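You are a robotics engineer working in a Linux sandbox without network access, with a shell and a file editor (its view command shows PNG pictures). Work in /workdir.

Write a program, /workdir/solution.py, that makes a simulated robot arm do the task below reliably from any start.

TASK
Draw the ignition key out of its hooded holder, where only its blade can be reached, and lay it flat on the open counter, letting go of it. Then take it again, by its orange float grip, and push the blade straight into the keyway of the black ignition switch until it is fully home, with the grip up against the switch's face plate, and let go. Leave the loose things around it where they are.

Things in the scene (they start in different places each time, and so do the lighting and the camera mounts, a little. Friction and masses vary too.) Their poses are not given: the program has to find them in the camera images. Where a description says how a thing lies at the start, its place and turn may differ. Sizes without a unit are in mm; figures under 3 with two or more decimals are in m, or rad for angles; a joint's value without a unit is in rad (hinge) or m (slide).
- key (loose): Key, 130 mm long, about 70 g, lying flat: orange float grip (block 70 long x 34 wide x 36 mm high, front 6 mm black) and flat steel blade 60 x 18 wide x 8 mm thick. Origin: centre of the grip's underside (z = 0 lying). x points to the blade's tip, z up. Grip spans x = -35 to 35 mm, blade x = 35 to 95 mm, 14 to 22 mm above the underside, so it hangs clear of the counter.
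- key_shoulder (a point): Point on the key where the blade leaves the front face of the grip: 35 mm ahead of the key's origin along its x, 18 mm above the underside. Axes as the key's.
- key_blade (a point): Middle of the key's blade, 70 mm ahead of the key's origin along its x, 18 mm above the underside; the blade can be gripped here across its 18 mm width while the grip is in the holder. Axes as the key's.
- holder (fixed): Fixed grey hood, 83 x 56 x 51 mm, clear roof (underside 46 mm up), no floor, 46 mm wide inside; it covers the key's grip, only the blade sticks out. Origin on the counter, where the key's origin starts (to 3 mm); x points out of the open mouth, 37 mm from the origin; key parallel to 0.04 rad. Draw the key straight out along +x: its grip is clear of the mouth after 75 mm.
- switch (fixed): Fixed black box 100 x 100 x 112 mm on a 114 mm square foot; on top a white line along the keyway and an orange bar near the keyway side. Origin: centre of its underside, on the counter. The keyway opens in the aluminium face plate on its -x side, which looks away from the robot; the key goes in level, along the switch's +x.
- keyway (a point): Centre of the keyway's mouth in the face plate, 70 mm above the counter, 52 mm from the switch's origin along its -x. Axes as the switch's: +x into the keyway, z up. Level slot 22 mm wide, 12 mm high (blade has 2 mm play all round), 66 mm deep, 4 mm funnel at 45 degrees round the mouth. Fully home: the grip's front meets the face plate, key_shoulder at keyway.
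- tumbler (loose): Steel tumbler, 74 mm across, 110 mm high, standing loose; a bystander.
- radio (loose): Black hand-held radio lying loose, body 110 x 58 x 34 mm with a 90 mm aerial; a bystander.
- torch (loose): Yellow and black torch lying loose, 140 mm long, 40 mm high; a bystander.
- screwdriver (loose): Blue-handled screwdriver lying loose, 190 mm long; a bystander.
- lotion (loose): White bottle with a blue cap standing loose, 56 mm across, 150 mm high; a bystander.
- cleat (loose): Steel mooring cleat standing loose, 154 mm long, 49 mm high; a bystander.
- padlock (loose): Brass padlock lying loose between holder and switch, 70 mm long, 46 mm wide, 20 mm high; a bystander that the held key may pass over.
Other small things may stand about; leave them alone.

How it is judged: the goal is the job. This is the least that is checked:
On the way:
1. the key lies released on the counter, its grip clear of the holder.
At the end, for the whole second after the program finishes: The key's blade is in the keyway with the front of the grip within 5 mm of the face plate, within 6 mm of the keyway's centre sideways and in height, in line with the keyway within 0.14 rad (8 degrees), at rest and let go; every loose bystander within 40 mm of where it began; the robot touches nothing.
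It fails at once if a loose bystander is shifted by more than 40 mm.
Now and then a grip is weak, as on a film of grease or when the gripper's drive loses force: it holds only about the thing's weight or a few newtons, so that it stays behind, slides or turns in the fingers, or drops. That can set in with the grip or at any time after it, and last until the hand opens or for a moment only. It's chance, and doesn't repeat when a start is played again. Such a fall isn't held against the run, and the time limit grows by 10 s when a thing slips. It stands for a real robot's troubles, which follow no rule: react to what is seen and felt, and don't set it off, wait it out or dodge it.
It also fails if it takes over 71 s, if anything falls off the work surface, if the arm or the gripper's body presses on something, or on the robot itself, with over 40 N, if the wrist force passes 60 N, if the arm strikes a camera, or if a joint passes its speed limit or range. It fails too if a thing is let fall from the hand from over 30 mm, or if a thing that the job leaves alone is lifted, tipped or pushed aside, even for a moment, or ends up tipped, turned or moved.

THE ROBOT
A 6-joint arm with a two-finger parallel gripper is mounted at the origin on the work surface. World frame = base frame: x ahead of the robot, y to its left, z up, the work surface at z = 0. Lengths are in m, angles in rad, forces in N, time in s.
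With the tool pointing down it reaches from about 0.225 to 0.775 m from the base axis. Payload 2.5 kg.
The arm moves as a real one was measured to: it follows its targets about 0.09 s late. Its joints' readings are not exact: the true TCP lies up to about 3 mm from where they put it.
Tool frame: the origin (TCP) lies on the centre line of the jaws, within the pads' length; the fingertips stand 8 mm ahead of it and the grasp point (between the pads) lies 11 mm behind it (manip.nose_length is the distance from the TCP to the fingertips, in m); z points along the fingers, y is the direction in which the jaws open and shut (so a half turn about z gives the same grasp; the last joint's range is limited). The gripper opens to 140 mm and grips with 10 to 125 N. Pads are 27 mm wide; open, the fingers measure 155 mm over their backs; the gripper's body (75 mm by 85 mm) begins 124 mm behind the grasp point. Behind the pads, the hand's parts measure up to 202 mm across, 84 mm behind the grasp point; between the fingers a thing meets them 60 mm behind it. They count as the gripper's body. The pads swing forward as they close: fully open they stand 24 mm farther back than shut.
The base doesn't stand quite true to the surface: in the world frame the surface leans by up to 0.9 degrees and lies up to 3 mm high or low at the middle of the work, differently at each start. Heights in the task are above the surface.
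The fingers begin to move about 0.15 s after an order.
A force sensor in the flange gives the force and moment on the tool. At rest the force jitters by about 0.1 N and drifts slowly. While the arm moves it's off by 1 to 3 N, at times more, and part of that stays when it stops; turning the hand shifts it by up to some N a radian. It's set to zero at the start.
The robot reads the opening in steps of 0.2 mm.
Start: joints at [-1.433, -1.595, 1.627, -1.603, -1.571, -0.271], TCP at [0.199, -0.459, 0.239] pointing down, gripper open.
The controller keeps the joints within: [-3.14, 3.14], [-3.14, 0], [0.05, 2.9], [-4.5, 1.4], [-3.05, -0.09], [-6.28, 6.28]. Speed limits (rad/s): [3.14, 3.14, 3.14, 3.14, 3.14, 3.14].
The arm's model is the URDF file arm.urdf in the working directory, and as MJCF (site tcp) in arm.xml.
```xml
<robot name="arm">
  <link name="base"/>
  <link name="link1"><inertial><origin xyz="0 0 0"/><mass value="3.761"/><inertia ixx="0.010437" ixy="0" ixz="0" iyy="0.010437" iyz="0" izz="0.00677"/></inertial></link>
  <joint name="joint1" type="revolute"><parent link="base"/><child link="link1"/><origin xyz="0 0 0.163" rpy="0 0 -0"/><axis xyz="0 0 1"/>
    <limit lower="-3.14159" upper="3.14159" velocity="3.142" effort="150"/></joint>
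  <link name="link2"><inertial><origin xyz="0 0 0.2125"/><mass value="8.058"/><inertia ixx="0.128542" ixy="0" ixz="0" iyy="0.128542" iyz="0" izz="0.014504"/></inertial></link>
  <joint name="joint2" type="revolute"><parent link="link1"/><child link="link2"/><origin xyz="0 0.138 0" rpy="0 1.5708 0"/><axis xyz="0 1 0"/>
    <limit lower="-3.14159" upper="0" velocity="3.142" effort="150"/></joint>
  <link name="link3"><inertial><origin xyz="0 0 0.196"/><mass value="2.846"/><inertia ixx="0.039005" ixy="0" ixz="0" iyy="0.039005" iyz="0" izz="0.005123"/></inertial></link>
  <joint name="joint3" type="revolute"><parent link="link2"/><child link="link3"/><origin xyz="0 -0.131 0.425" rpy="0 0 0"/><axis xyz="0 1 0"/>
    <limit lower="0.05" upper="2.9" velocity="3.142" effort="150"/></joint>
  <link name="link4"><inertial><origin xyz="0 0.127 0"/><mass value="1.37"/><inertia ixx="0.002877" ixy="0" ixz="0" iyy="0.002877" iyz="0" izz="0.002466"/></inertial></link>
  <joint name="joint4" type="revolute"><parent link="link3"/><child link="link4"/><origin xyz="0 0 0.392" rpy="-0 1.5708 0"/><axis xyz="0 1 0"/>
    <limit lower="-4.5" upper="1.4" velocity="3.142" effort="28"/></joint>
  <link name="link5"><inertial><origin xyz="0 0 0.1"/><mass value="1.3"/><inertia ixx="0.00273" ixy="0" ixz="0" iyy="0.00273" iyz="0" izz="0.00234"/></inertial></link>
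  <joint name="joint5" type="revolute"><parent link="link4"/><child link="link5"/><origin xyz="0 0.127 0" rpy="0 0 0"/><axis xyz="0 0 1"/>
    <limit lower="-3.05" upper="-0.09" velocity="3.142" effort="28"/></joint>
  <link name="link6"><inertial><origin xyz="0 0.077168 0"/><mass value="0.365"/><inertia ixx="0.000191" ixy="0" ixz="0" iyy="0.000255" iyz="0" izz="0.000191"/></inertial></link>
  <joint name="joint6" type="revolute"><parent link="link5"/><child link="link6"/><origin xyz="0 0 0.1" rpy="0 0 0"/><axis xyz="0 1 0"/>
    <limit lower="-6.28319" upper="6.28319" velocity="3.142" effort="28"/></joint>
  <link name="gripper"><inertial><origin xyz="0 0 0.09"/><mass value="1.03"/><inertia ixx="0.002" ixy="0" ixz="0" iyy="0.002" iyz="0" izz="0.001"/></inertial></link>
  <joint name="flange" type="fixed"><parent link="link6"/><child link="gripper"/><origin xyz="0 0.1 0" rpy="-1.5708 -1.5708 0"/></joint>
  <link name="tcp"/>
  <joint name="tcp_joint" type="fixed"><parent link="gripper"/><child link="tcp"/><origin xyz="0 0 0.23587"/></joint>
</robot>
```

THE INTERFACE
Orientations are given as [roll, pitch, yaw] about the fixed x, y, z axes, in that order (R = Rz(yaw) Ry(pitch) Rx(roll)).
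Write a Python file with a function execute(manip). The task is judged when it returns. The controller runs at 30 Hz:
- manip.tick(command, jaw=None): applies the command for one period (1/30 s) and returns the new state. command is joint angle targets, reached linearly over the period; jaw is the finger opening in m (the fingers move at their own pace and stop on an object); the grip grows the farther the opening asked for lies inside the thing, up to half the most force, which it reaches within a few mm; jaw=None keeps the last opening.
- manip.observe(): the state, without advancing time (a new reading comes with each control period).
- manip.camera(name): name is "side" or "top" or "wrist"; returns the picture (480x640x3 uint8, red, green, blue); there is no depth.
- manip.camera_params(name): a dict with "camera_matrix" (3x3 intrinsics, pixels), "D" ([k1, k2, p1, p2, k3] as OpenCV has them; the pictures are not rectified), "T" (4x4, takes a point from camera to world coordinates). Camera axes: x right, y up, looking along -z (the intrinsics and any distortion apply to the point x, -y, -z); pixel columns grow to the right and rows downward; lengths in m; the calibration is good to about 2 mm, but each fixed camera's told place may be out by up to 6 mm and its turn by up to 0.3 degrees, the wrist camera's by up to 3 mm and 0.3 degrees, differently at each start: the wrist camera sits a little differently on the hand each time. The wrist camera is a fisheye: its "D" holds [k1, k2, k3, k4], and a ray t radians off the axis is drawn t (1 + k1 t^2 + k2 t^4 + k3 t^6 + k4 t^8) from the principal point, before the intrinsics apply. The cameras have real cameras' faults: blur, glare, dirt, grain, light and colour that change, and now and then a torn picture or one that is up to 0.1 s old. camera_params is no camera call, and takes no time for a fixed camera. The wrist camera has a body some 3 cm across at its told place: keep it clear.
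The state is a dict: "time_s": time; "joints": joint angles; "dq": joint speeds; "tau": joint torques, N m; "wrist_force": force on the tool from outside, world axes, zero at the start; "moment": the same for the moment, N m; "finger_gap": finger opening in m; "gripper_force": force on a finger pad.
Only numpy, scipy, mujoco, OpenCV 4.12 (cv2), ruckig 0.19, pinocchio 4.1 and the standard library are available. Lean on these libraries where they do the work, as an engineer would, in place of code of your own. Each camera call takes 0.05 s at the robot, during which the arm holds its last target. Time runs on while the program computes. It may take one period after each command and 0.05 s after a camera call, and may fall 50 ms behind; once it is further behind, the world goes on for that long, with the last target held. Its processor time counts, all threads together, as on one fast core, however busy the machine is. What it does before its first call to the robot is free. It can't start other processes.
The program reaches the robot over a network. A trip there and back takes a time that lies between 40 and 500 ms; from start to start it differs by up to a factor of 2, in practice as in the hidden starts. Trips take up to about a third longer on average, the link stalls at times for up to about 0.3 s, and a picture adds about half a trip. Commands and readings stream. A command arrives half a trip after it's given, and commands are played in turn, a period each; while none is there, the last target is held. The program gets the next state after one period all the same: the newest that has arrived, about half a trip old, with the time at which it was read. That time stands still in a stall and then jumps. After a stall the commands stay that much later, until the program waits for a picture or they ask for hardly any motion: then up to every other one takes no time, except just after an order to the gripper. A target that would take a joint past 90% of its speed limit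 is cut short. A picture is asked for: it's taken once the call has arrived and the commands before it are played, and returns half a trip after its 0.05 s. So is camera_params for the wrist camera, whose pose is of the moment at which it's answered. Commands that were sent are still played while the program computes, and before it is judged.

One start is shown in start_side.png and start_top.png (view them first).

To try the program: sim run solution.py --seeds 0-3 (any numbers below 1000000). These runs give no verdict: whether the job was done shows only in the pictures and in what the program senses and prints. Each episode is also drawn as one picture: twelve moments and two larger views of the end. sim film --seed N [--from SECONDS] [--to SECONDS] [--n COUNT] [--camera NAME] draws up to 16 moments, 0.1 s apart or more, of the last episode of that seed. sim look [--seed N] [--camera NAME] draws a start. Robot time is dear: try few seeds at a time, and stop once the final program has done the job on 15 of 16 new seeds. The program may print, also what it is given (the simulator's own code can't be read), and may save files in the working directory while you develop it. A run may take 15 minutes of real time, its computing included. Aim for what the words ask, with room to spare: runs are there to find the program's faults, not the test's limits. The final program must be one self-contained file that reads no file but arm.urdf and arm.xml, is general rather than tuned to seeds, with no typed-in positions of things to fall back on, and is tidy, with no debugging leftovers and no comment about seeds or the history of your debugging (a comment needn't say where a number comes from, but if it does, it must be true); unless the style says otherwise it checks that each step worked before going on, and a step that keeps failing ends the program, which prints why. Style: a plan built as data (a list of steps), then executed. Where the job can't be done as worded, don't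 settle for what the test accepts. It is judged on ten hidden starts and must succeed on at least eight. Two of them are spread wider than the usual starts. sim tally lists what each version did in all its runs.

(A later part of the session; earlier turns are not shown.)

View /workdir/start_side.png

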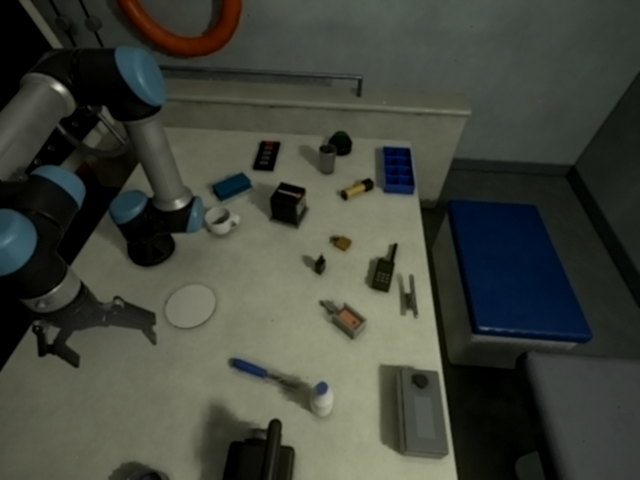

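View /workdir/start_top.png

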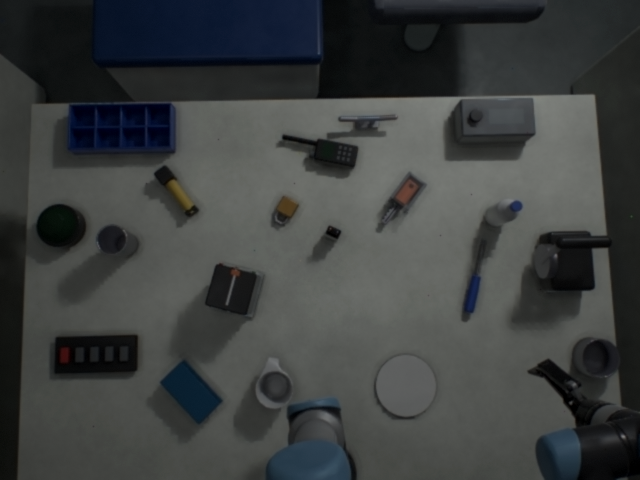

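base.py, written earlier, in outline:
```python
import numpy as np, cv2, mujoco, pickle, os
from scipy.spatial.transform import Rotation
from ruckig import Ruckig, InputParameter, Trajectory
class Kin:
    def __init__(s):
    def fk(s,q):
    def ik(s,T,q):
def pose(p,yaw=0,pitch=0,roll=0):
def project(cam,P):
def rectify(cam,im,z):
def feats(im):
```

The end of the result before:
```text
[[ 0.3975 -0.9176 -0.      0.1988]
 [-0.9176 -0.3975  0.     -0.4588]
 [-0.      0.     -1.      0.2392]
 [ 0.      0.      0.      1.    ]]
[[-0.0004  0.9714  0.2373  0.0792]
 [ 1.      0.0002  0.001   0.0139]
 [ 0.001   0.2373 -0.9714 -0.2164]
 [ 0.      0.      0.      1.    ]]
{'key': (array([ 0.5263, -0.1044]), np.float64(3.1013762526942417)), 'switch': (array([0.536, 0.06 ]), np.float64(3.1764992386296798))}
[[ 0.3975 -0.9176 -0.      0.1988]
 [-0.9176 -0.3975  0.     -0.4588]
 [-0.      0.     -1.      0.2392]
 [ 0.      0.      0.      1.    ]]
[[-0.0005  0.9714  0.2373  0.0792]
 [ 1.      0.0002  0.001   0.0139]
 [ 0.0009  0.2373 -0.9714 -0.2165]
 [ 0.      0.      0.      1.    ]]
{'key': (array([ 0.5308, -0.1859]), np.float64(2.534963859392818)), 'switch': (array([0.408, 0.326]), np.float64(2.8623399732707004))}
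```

```bash
cd /workdir; cat > probe_tail.py <<'E'
DOWN=np.diag([-1.,1,-1,1])
def execute(manip):
    k=Kin(); q=np.array(manip.observe()['joints']); out={'views':[]}
    for n in ('top','side'): out[n]=(manip.camera_params(n),manip.camera(n))
    c=coarse(*out['top']); print(c); out['c']=c
    def go(H,jaw=None):
        nonlocal q
        T=H@DOWN; g=q.copy(); g[0]=np.arctan2(T[1,3],T[0,3])-0.25
        qt=k.ik(T,g)
        i=InputParameter(6); i.current_position=list(q); i.target_position=list(qt); i.max_velocity=[1.5]*6; i.max_acceleration=[3]*6; i.max_jerk=[15]*6
        tr=Trajectory(6); Ruckig(6).calculate(i,tr)
        for t in np.arange(DT,tr.duration+DT,DT): manip.tick(np.array(tr.at_time(min(t,tr.duration))[0]),jaw)
        q=qt
        for _ in range(8): manip.tick(q,jaw)
    def look(tag):
        im=manip.camera('wrist'); p=manip.camera_params('wrist'); s=manip.observe()
        out['views'].append((tag,p,im,s,q.copy())); print(tag,round(s['time_s'],2),np.round(s['joints']-q,4),np.round(s['wrist_force'],1))
    K=pose([*c['key'][0],0],c['key'][1]); S=pose([*c['switch'][0],0],c['switch'][1])
    go(pose([0.2,-0.459,0.3],1.98))
    go(K@pose([0.07,0,0.25]))
    for p in ([0.07,0,0.08],[0.07,0.06,0.08],[0.07,-0.06,0.08],[0.0,0,0.08]):
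        go(K@pose(p)); look('key')
    go(K@pose([0.0,0,0.2])); go(S@pose([0,0,0.2]))
    for p in ([0.06,0,0.15],[-0.04,0.07,0.15],[-0.04,-0.07,0.15],[-0.13,0,0.15],[-0.13,0,0.07]):
        go(S@pose(p)); look('switch')
    pickle.dump(out,open('d/v_%d.pkl'%int(1e3*c['switch'][0][0]),'wb'))
E
cat base.py probe_tail.py > p1.py; sim run p1.py --seeds 2-4; ls d
```

```text
seed 2: ran (18.82 s, 0.1 s of it while the program computed)
  peaks (forces smoothed over 0.04 s; joint_speed as a share of its limit): {'wrist_N': 6.99, 'joint_speed': 0.48}
  printed:
    {'key': (array([ 0.5075238 , -0.37703217]), np.float64(2.211330322688289)), 'switch': (array([0.444, 0.296]), np.float64(2.91469985083053))}
    key 4.39 [ 0.  0.  0.  0. -0. -0.] [ 0.3 -0.   0.3]
    key 5.56 [-0. -0.  0.  0.  0.  0.] [0.1 0.4 0.2]
    key 6.87 [ 0. -0.  0.  0.  0.  0.] [-0.2 -0.1  0. ]
    key 8.05 [-0.  0. -0. -0. -0.  0.] [ 0.3  0.3 -0.2]
    switch 12.24 [ 0. -0. -0.  0. -0. -0.] [0.4 1.2 0. ]
    switch 13.56 [-0. -0. -0.  0.  0. -0.] [-0.3  1.3  0.1]
    switch 14.92 [ 0. -0. -0.  0.  0.  0.] [-0.   1.3 -0. ]
    switch 16.19 [-0.  0. -0. -0.  0.  0.] [-0.2  1.9  0.2]
    switch 17.49 [ 0.  0.  0. -0. -0. -0.] [0.  1.3 0. ]
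seed 3: ran (17.98 s, 0.12 s of it while the program computed)
  peaks (forces smoothed over 0.04 s; joint_speed as a share of its limit): {'wrist_N': 2.52, 'joint_speed': 0.39}
  printed:
    {'key': (array([ 0.55906833, -0.28695615]), np.float64(2.266341406309354)), 'switch': (array([0.528, 0.08 ]), np.float64(3.12413936106985))}
    key 4.29 [-0.  0.  0.  0.  0.  0.] [-0.1  0.3 -0.1]
    key 5.37 [-0.  0. -0. -0.  0. -0.] [ 0.   0.3 -0.4]
    key 6.63 [-0. -0. -0. -0. -0. -0.] [-0.3  0.1 -0.1]
    key 7.75 [-0.  0. -0. -0.  0.  0.] [-0.4  0.2 -0.4]
    switch 11.57 [ 0. -0.  0.  0.  0.  0.] [-1.6  0.2 -0.5]
    switch 12.82 [-0.  0.  0.  0. -0.  0.] [-1.6  0.4 -0.5]
    switch 14.1 [ 0. -0.  0. -0.  0.  0.] [-1.8  0.  -0.1]
    switch 15.44 [-0. -0. -0.  0.  0.  0.] [-1.7 -0.1 -0.5]
    switch 16.66 [-0.  0.  0.  0.  0.  0.] [-1.5  0.1 -0.1]
seed 4: ran (18.11 s, 0.05 s of it while the program computed)
  peaks (forces smoothed over 0.04 s; joint_speed as a share of its limit): {'wrist_N': 3.4, 'joint_speed': 0.47}
  printed:
    {'key': (array([ 0.64828609, -0.16430802]), np.float64(2.2407470618687864)), 'switch': (array([0.458, 0.15 ]), np.float64(3.07177948351002))}
    key 4.48 [ 0.  0. -0. -0.  0.  0.] [ 0.6 -0.7  0.3]
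    key 5.6 [ 0.  0.  0. -0.  0. -0.] [ 1.  -0.1  0.3]
    key 6.9 [ 0.  0. -0.  0.  0. -0.] [ 0.9 -0.7  0.2]
    key 8.04 [-0.  0. -0.  0.  0. -0.] [ 0.9 -0.2 -0.3]
    switch 11.8 [ 0. -0. -0.  0. -0.  0.] [ 3.3 -1.2  0.2]
    switch 12.99 [-0.  0. -0. -0. -0.  0.] [ 3.2 -1.2  0.1]
    switch 14.32 [-0. -0. -0.  0. -0. -0.] [ 3.2 -1.6  0. ]
    switch 15.55 [-0.  0. -0. -0.  0. -0.] [ 3.  -1.1  0.1]
    switch 16.78 [-0.  0. -0. -0. -0.  0.] [ 3.5 -1.1  0.4]
seed 2 drawn, picture: /workdir/pics/film_5_2.png
seed 3 drawn, picture: /workdir/pics/film_5_3.png
seed 4 drawn, picture: /workdir/pics/film_5_4.png
3 run
p0_0.pkl
p0_1.pkl
v_443.pkl
v_457.pkl
v_528.pkl
```

```bash
cd /workdir; cat > show.py <<'E'
from base import *
import sys
def crop(v,P,h=60,z=4):
    u=project(v[1],np.array(P)).astype(int)
    im=cv2.copyMakeBorder(v[2],h,h,h,h,0)
    return cv2.resize(im[u[1]:u[1]+2*h,u[0]:u[0]+2*h,::-1],None,fx=z,fy=z,interpolation=cv2.INTER_CUBIC)
R=[];R2=[]
for f in ('v_443','v_457','v_528'):
    d=pickle.load(open(f'd/{f}.pkl','rb')); c=d['c']; V=d['views']
    K=pose([*c['key'][0],0],c['key'][1])
    R.append(np.hstack([crop(v,(K@[0.03,0,0.02,1])[:3],45,4.5) for v in V[:4]]))
    R2.append(np.hstack([crop(v,[*c['switch'][0],0.08],50,4) for v in V[4:]]))
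cv2.imwrite('m.png',np.vstack(R));cv2.imwrite('m2.png',np.vstack(R2))
cv2.imwrite('m3.png',np.hstack([V[0][2],V[8][2]])[...,::-1])
E
python3 show.py
```

View /workdir/m.png

View /workdir/m2.png

View /workdir/m3.png

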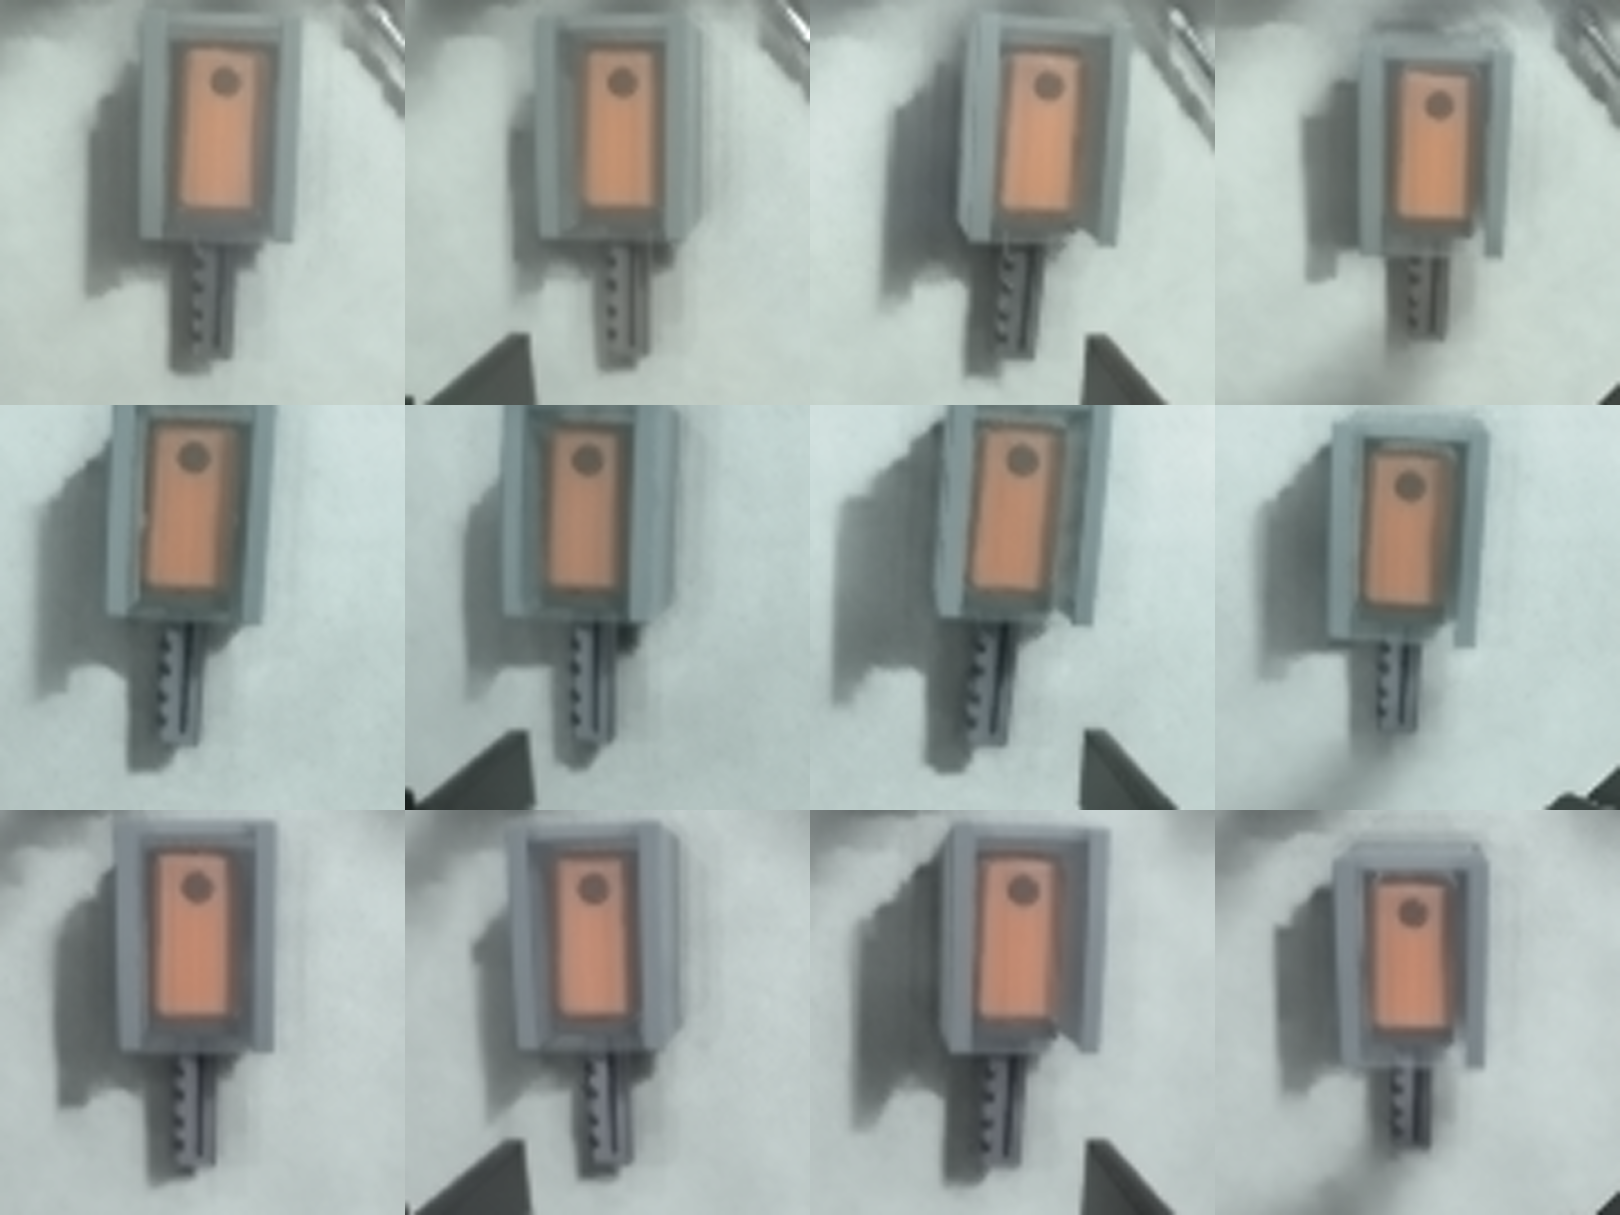

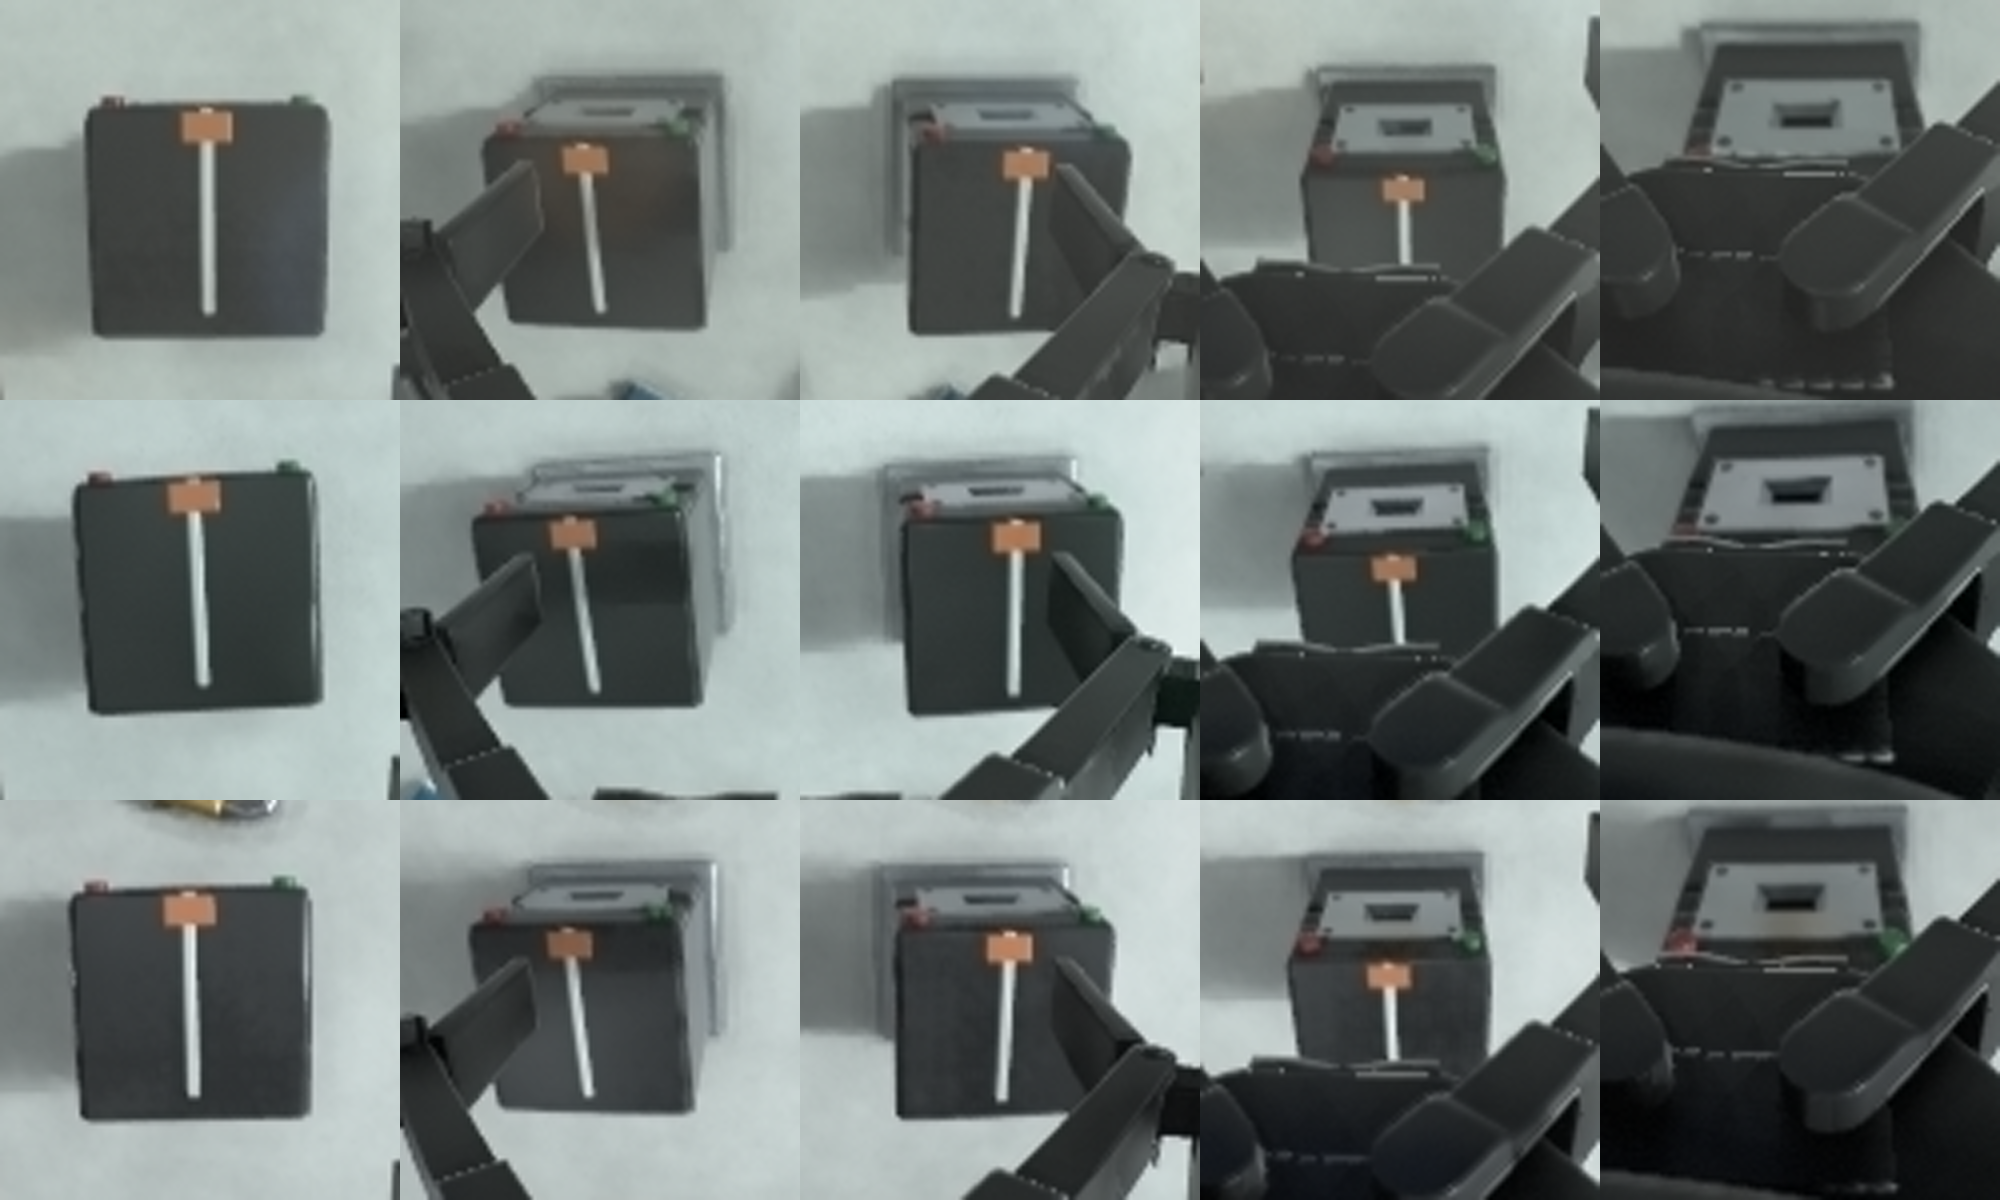

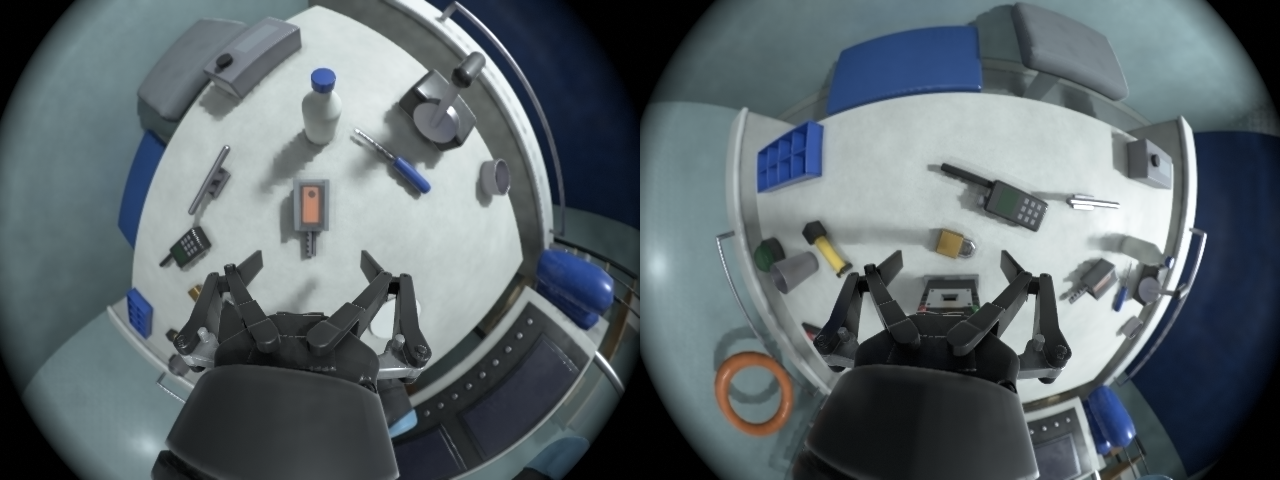

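```bash
cd /workdir; mkdir -p looks; for s in $(seq 7 36); do for c in top side; do f=$(sim look --seed $s --camera $c | awk '{print $2}'); cp $f looks/${c}_$s.png; done; done; python3 -c "
import cv2,numpy as np
def g(c,s):
  im=cv2.imread(f'looks/{c}_{s}.png'); im=im[90:370,130:560] if c=='top' else im[140:420,190:470]
  im=np.clip(im*(150/np.median(im)),0,255).astype(np.uint8); cv2.putText(im,str(s),(5,20),0,0.6,(0,0,255),2); return im
cv2.imwrite('m.png',np.vstack([np.hstack([g('top',7+r*5+i) for i in range(5)]) for r in range(6)]))
cv2.imwrite('m2.png',np.vstack([np.hstack([g('side',7+r*6+i) for i in range(6)]) for r in range(5)]))"
```

View /workdir/m.png

View /workdir/m2.png

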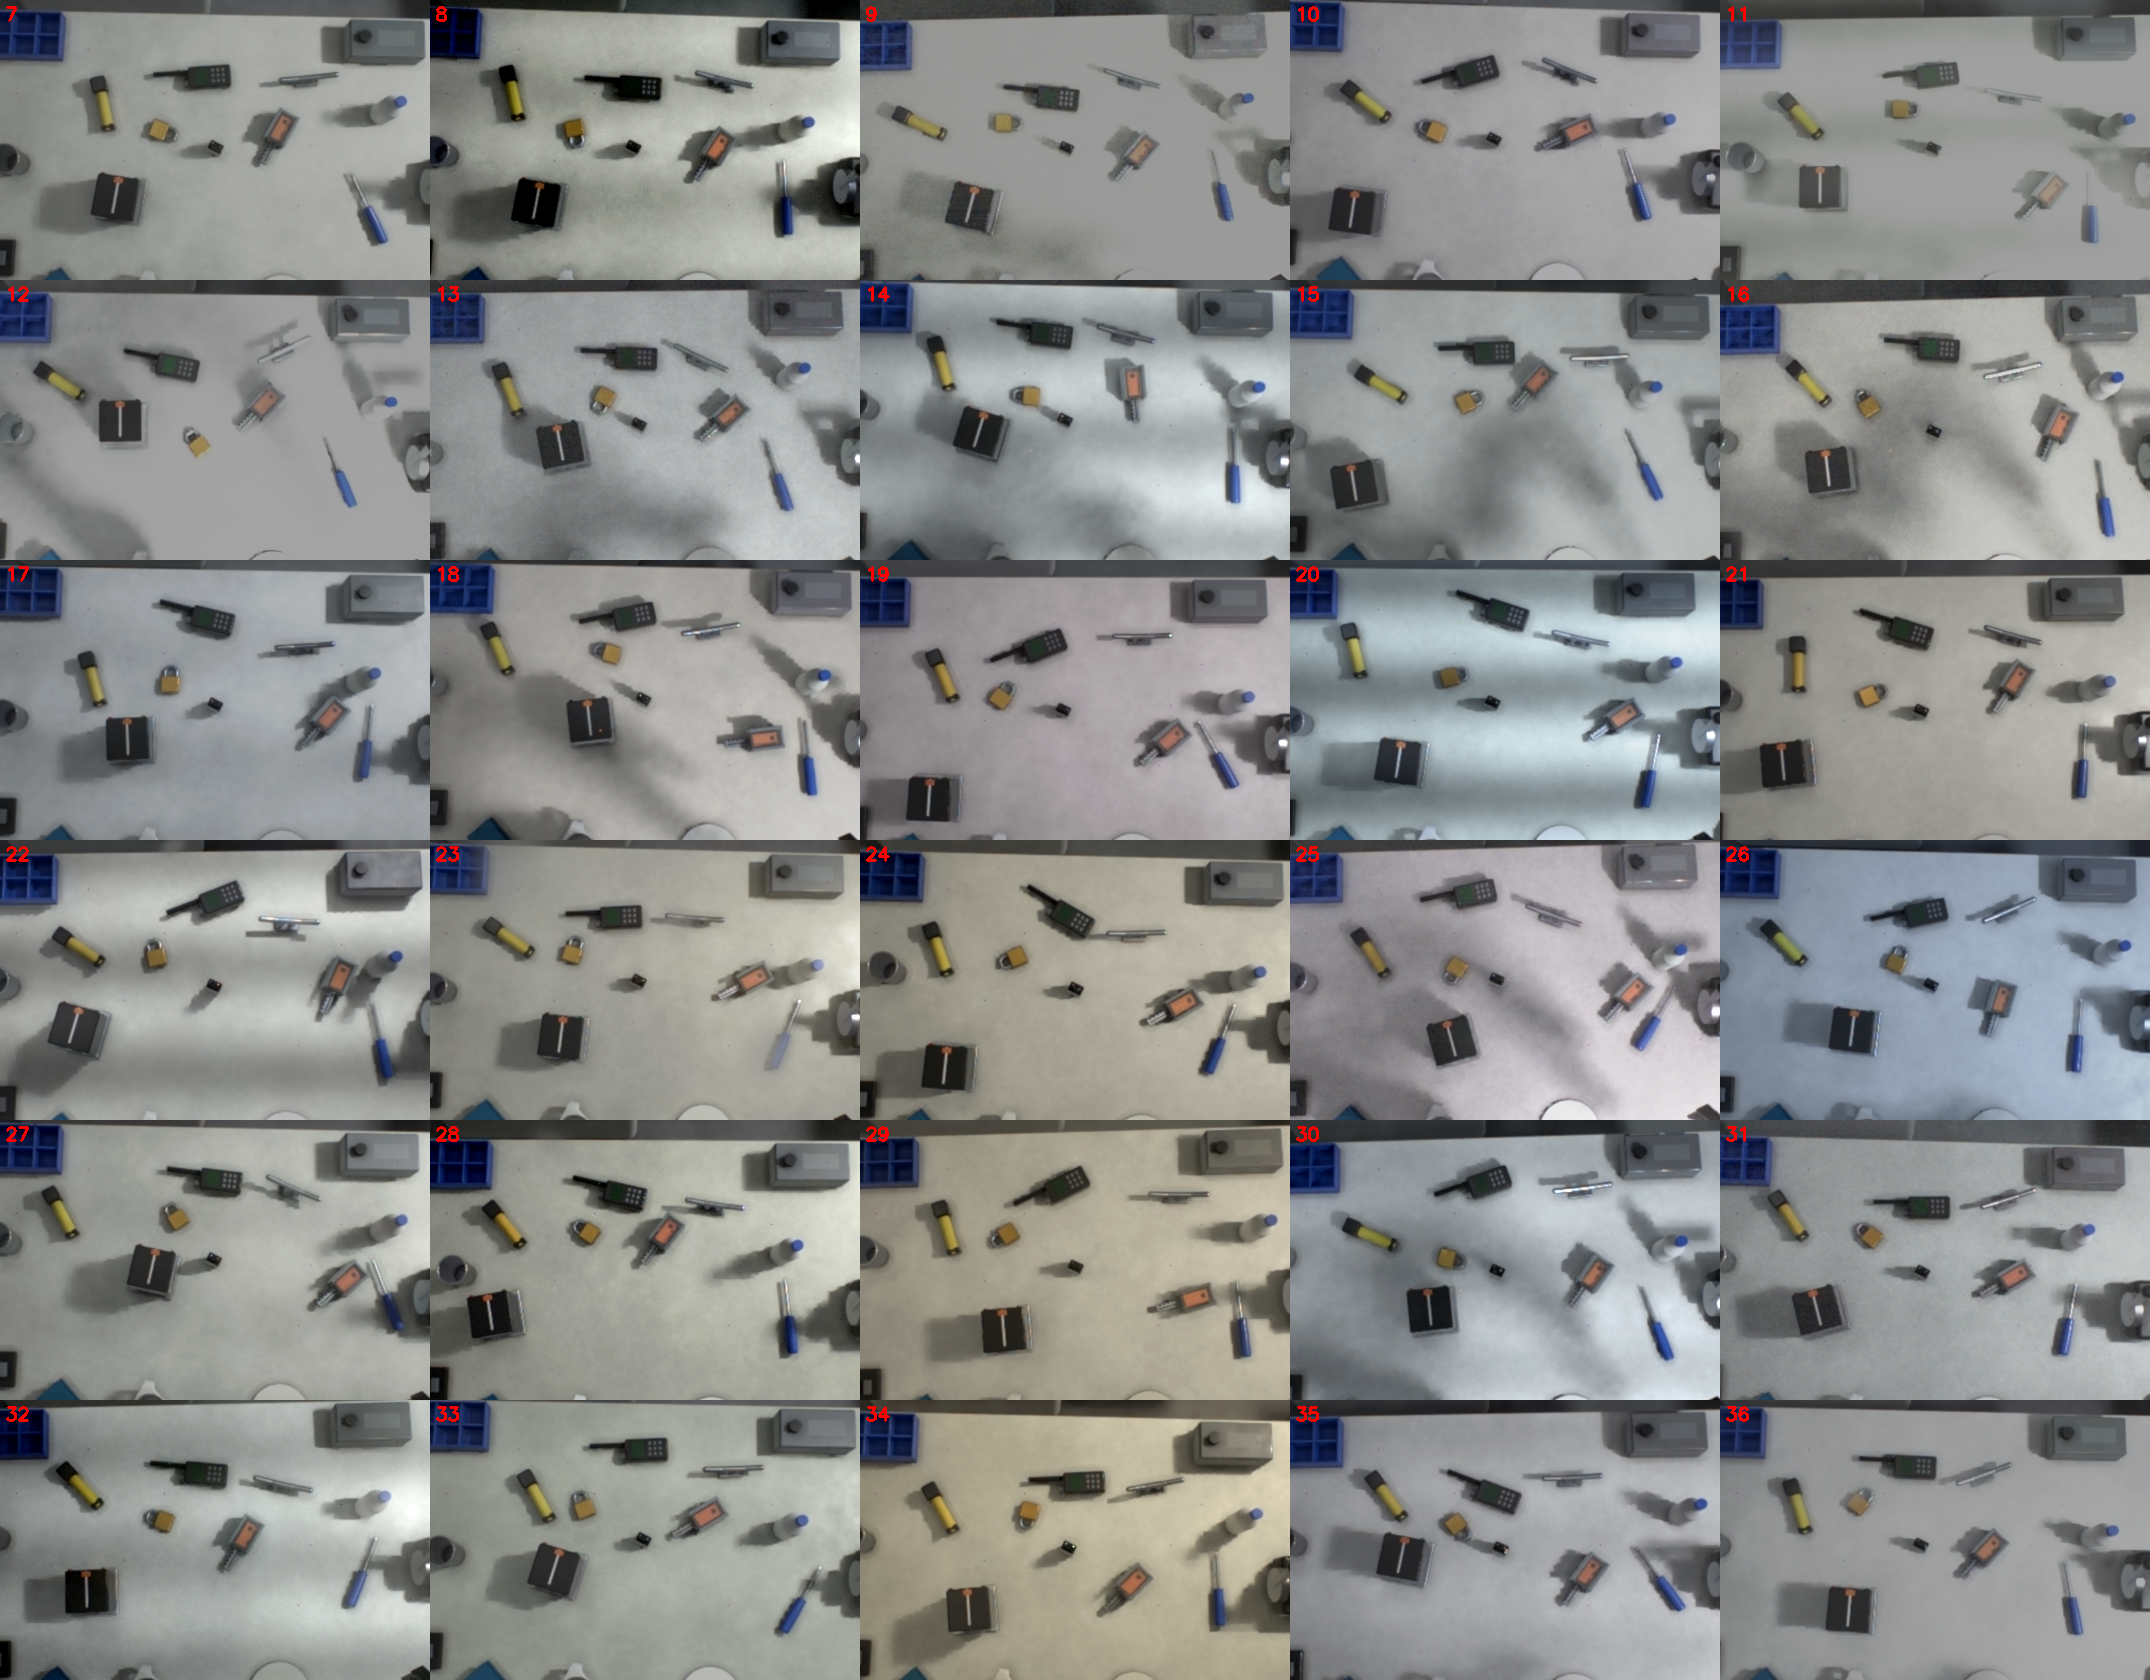

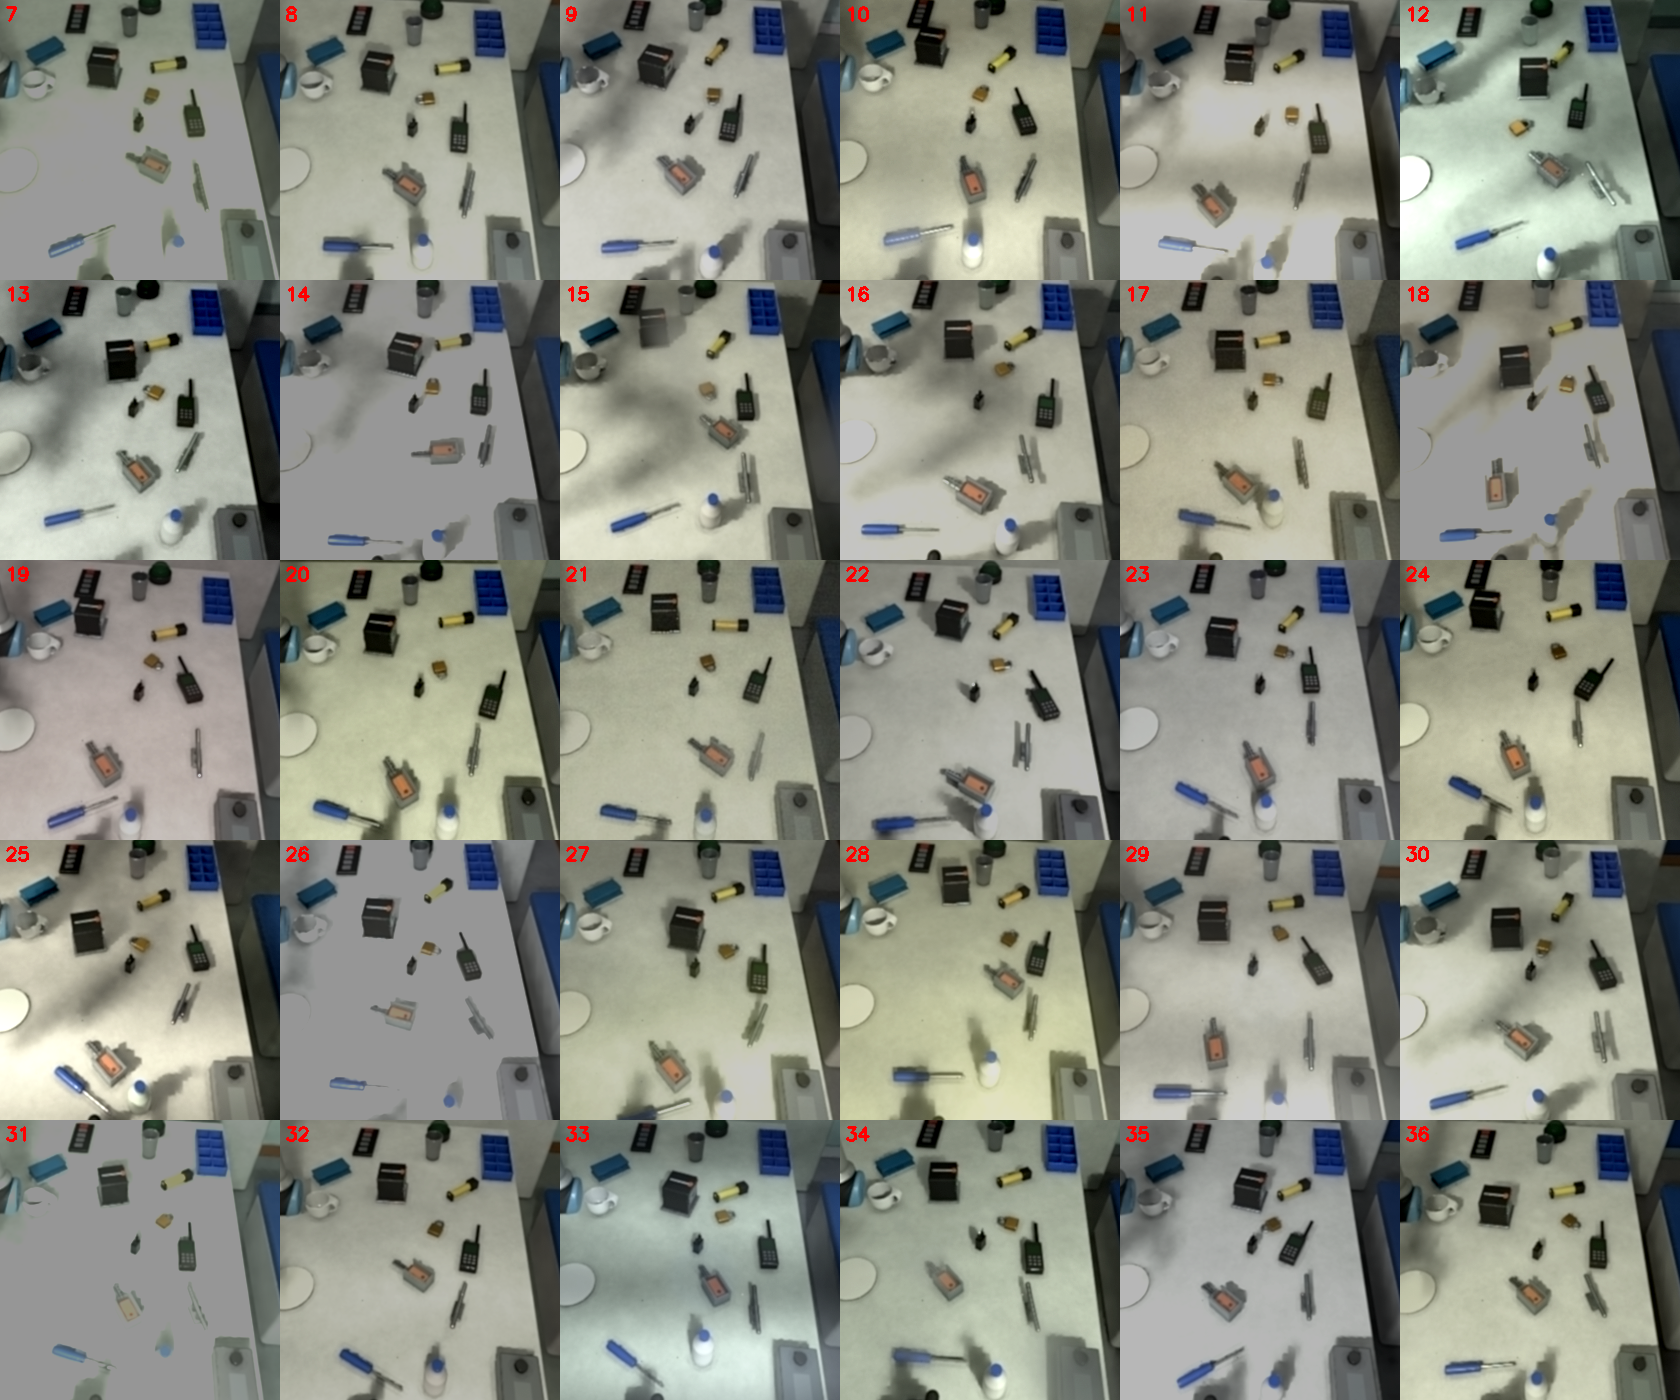

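```bash
cd /workdir; cat > show2.py <<'E'
from base import *
np.set_printoptions(precision=4,suppress=True)
def rect(v,T,half=0.07,res=0.00025):
    g=np.arange(-half,half,res); x,y=np.meshgrid(g,g)
    P=np.stack([x,y,0*x],-1)@T[:3,:3].T+T[:3,3]
    uv=project(v[1],P).astype(np.float32)
    im=cv2.remap(v[2],uv[...,0],uv[...,1],cv2.INTER_CUBIC)[...,::-1].copy()
    for k in range(0,len(g),40): im[k,::4]=(0,255,255); im[::4,k]=(0,255,255)
    return im
k=Kin();R=[]
for f in ('v_443','v_528'):
    d=pickle.load(open(f'd/{f}.pkl','rb')); c=d['c']; V=d['views']
    for v in V[::3]: print((np.linalg.inv(k.fk(v[3]['joints']))@v[1]['T'])[:3].ravel())
    K=pose([*c['key'][0],0],c['key'][1]); S=pose([*c['switch'][0],0],c['switch'][1])
    R.append(np.hstack([rect(V[0],K@pose([0.03,0,0.036])),rect(V[4],S@pose([0,0,0.112])),rect(V[8],S@pose([-0.052,0,0.07],0,np.pi/2))]))
cv2.imwrite('m.png',np.vstack(R))
E
python3 show2.py
```

View /workdir/m.png

```text
[-0.0005  0.9714  0.2373  0.0792  1.      0.0002  0.001   0.0139  0.001
  0.2373 -0.9714 -0.2165]
[-0.0004  0.9714  0.2373  0.0792  1.      0.0002  0.001   0.0139  0.001
  0.2373 -0.9714 -0.2164]
[-0.0004  0.9714  0.2373  0.0792  1.      0.0002  0.001   0.0139  0.0009
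  0.2373 -0.9714 -0.2164]
[-0.0004  0.9714  0.2373  0.0792  1.      0.0002  0.001   0.0139  0.001
  0.2373 -0.9714 -0.2164]
[-0.0004  0.9714  0.2373  0.0792  1.      0.0002  0.001   0.0139  0.001
  0.2373 -0.9714 -0.2164]
[-0.0005  0.9714  0.2373  0.0792  1.      0.0002  0.001   0.0139  0.0009
  0.2373 -0.9714 -0.2164]
```

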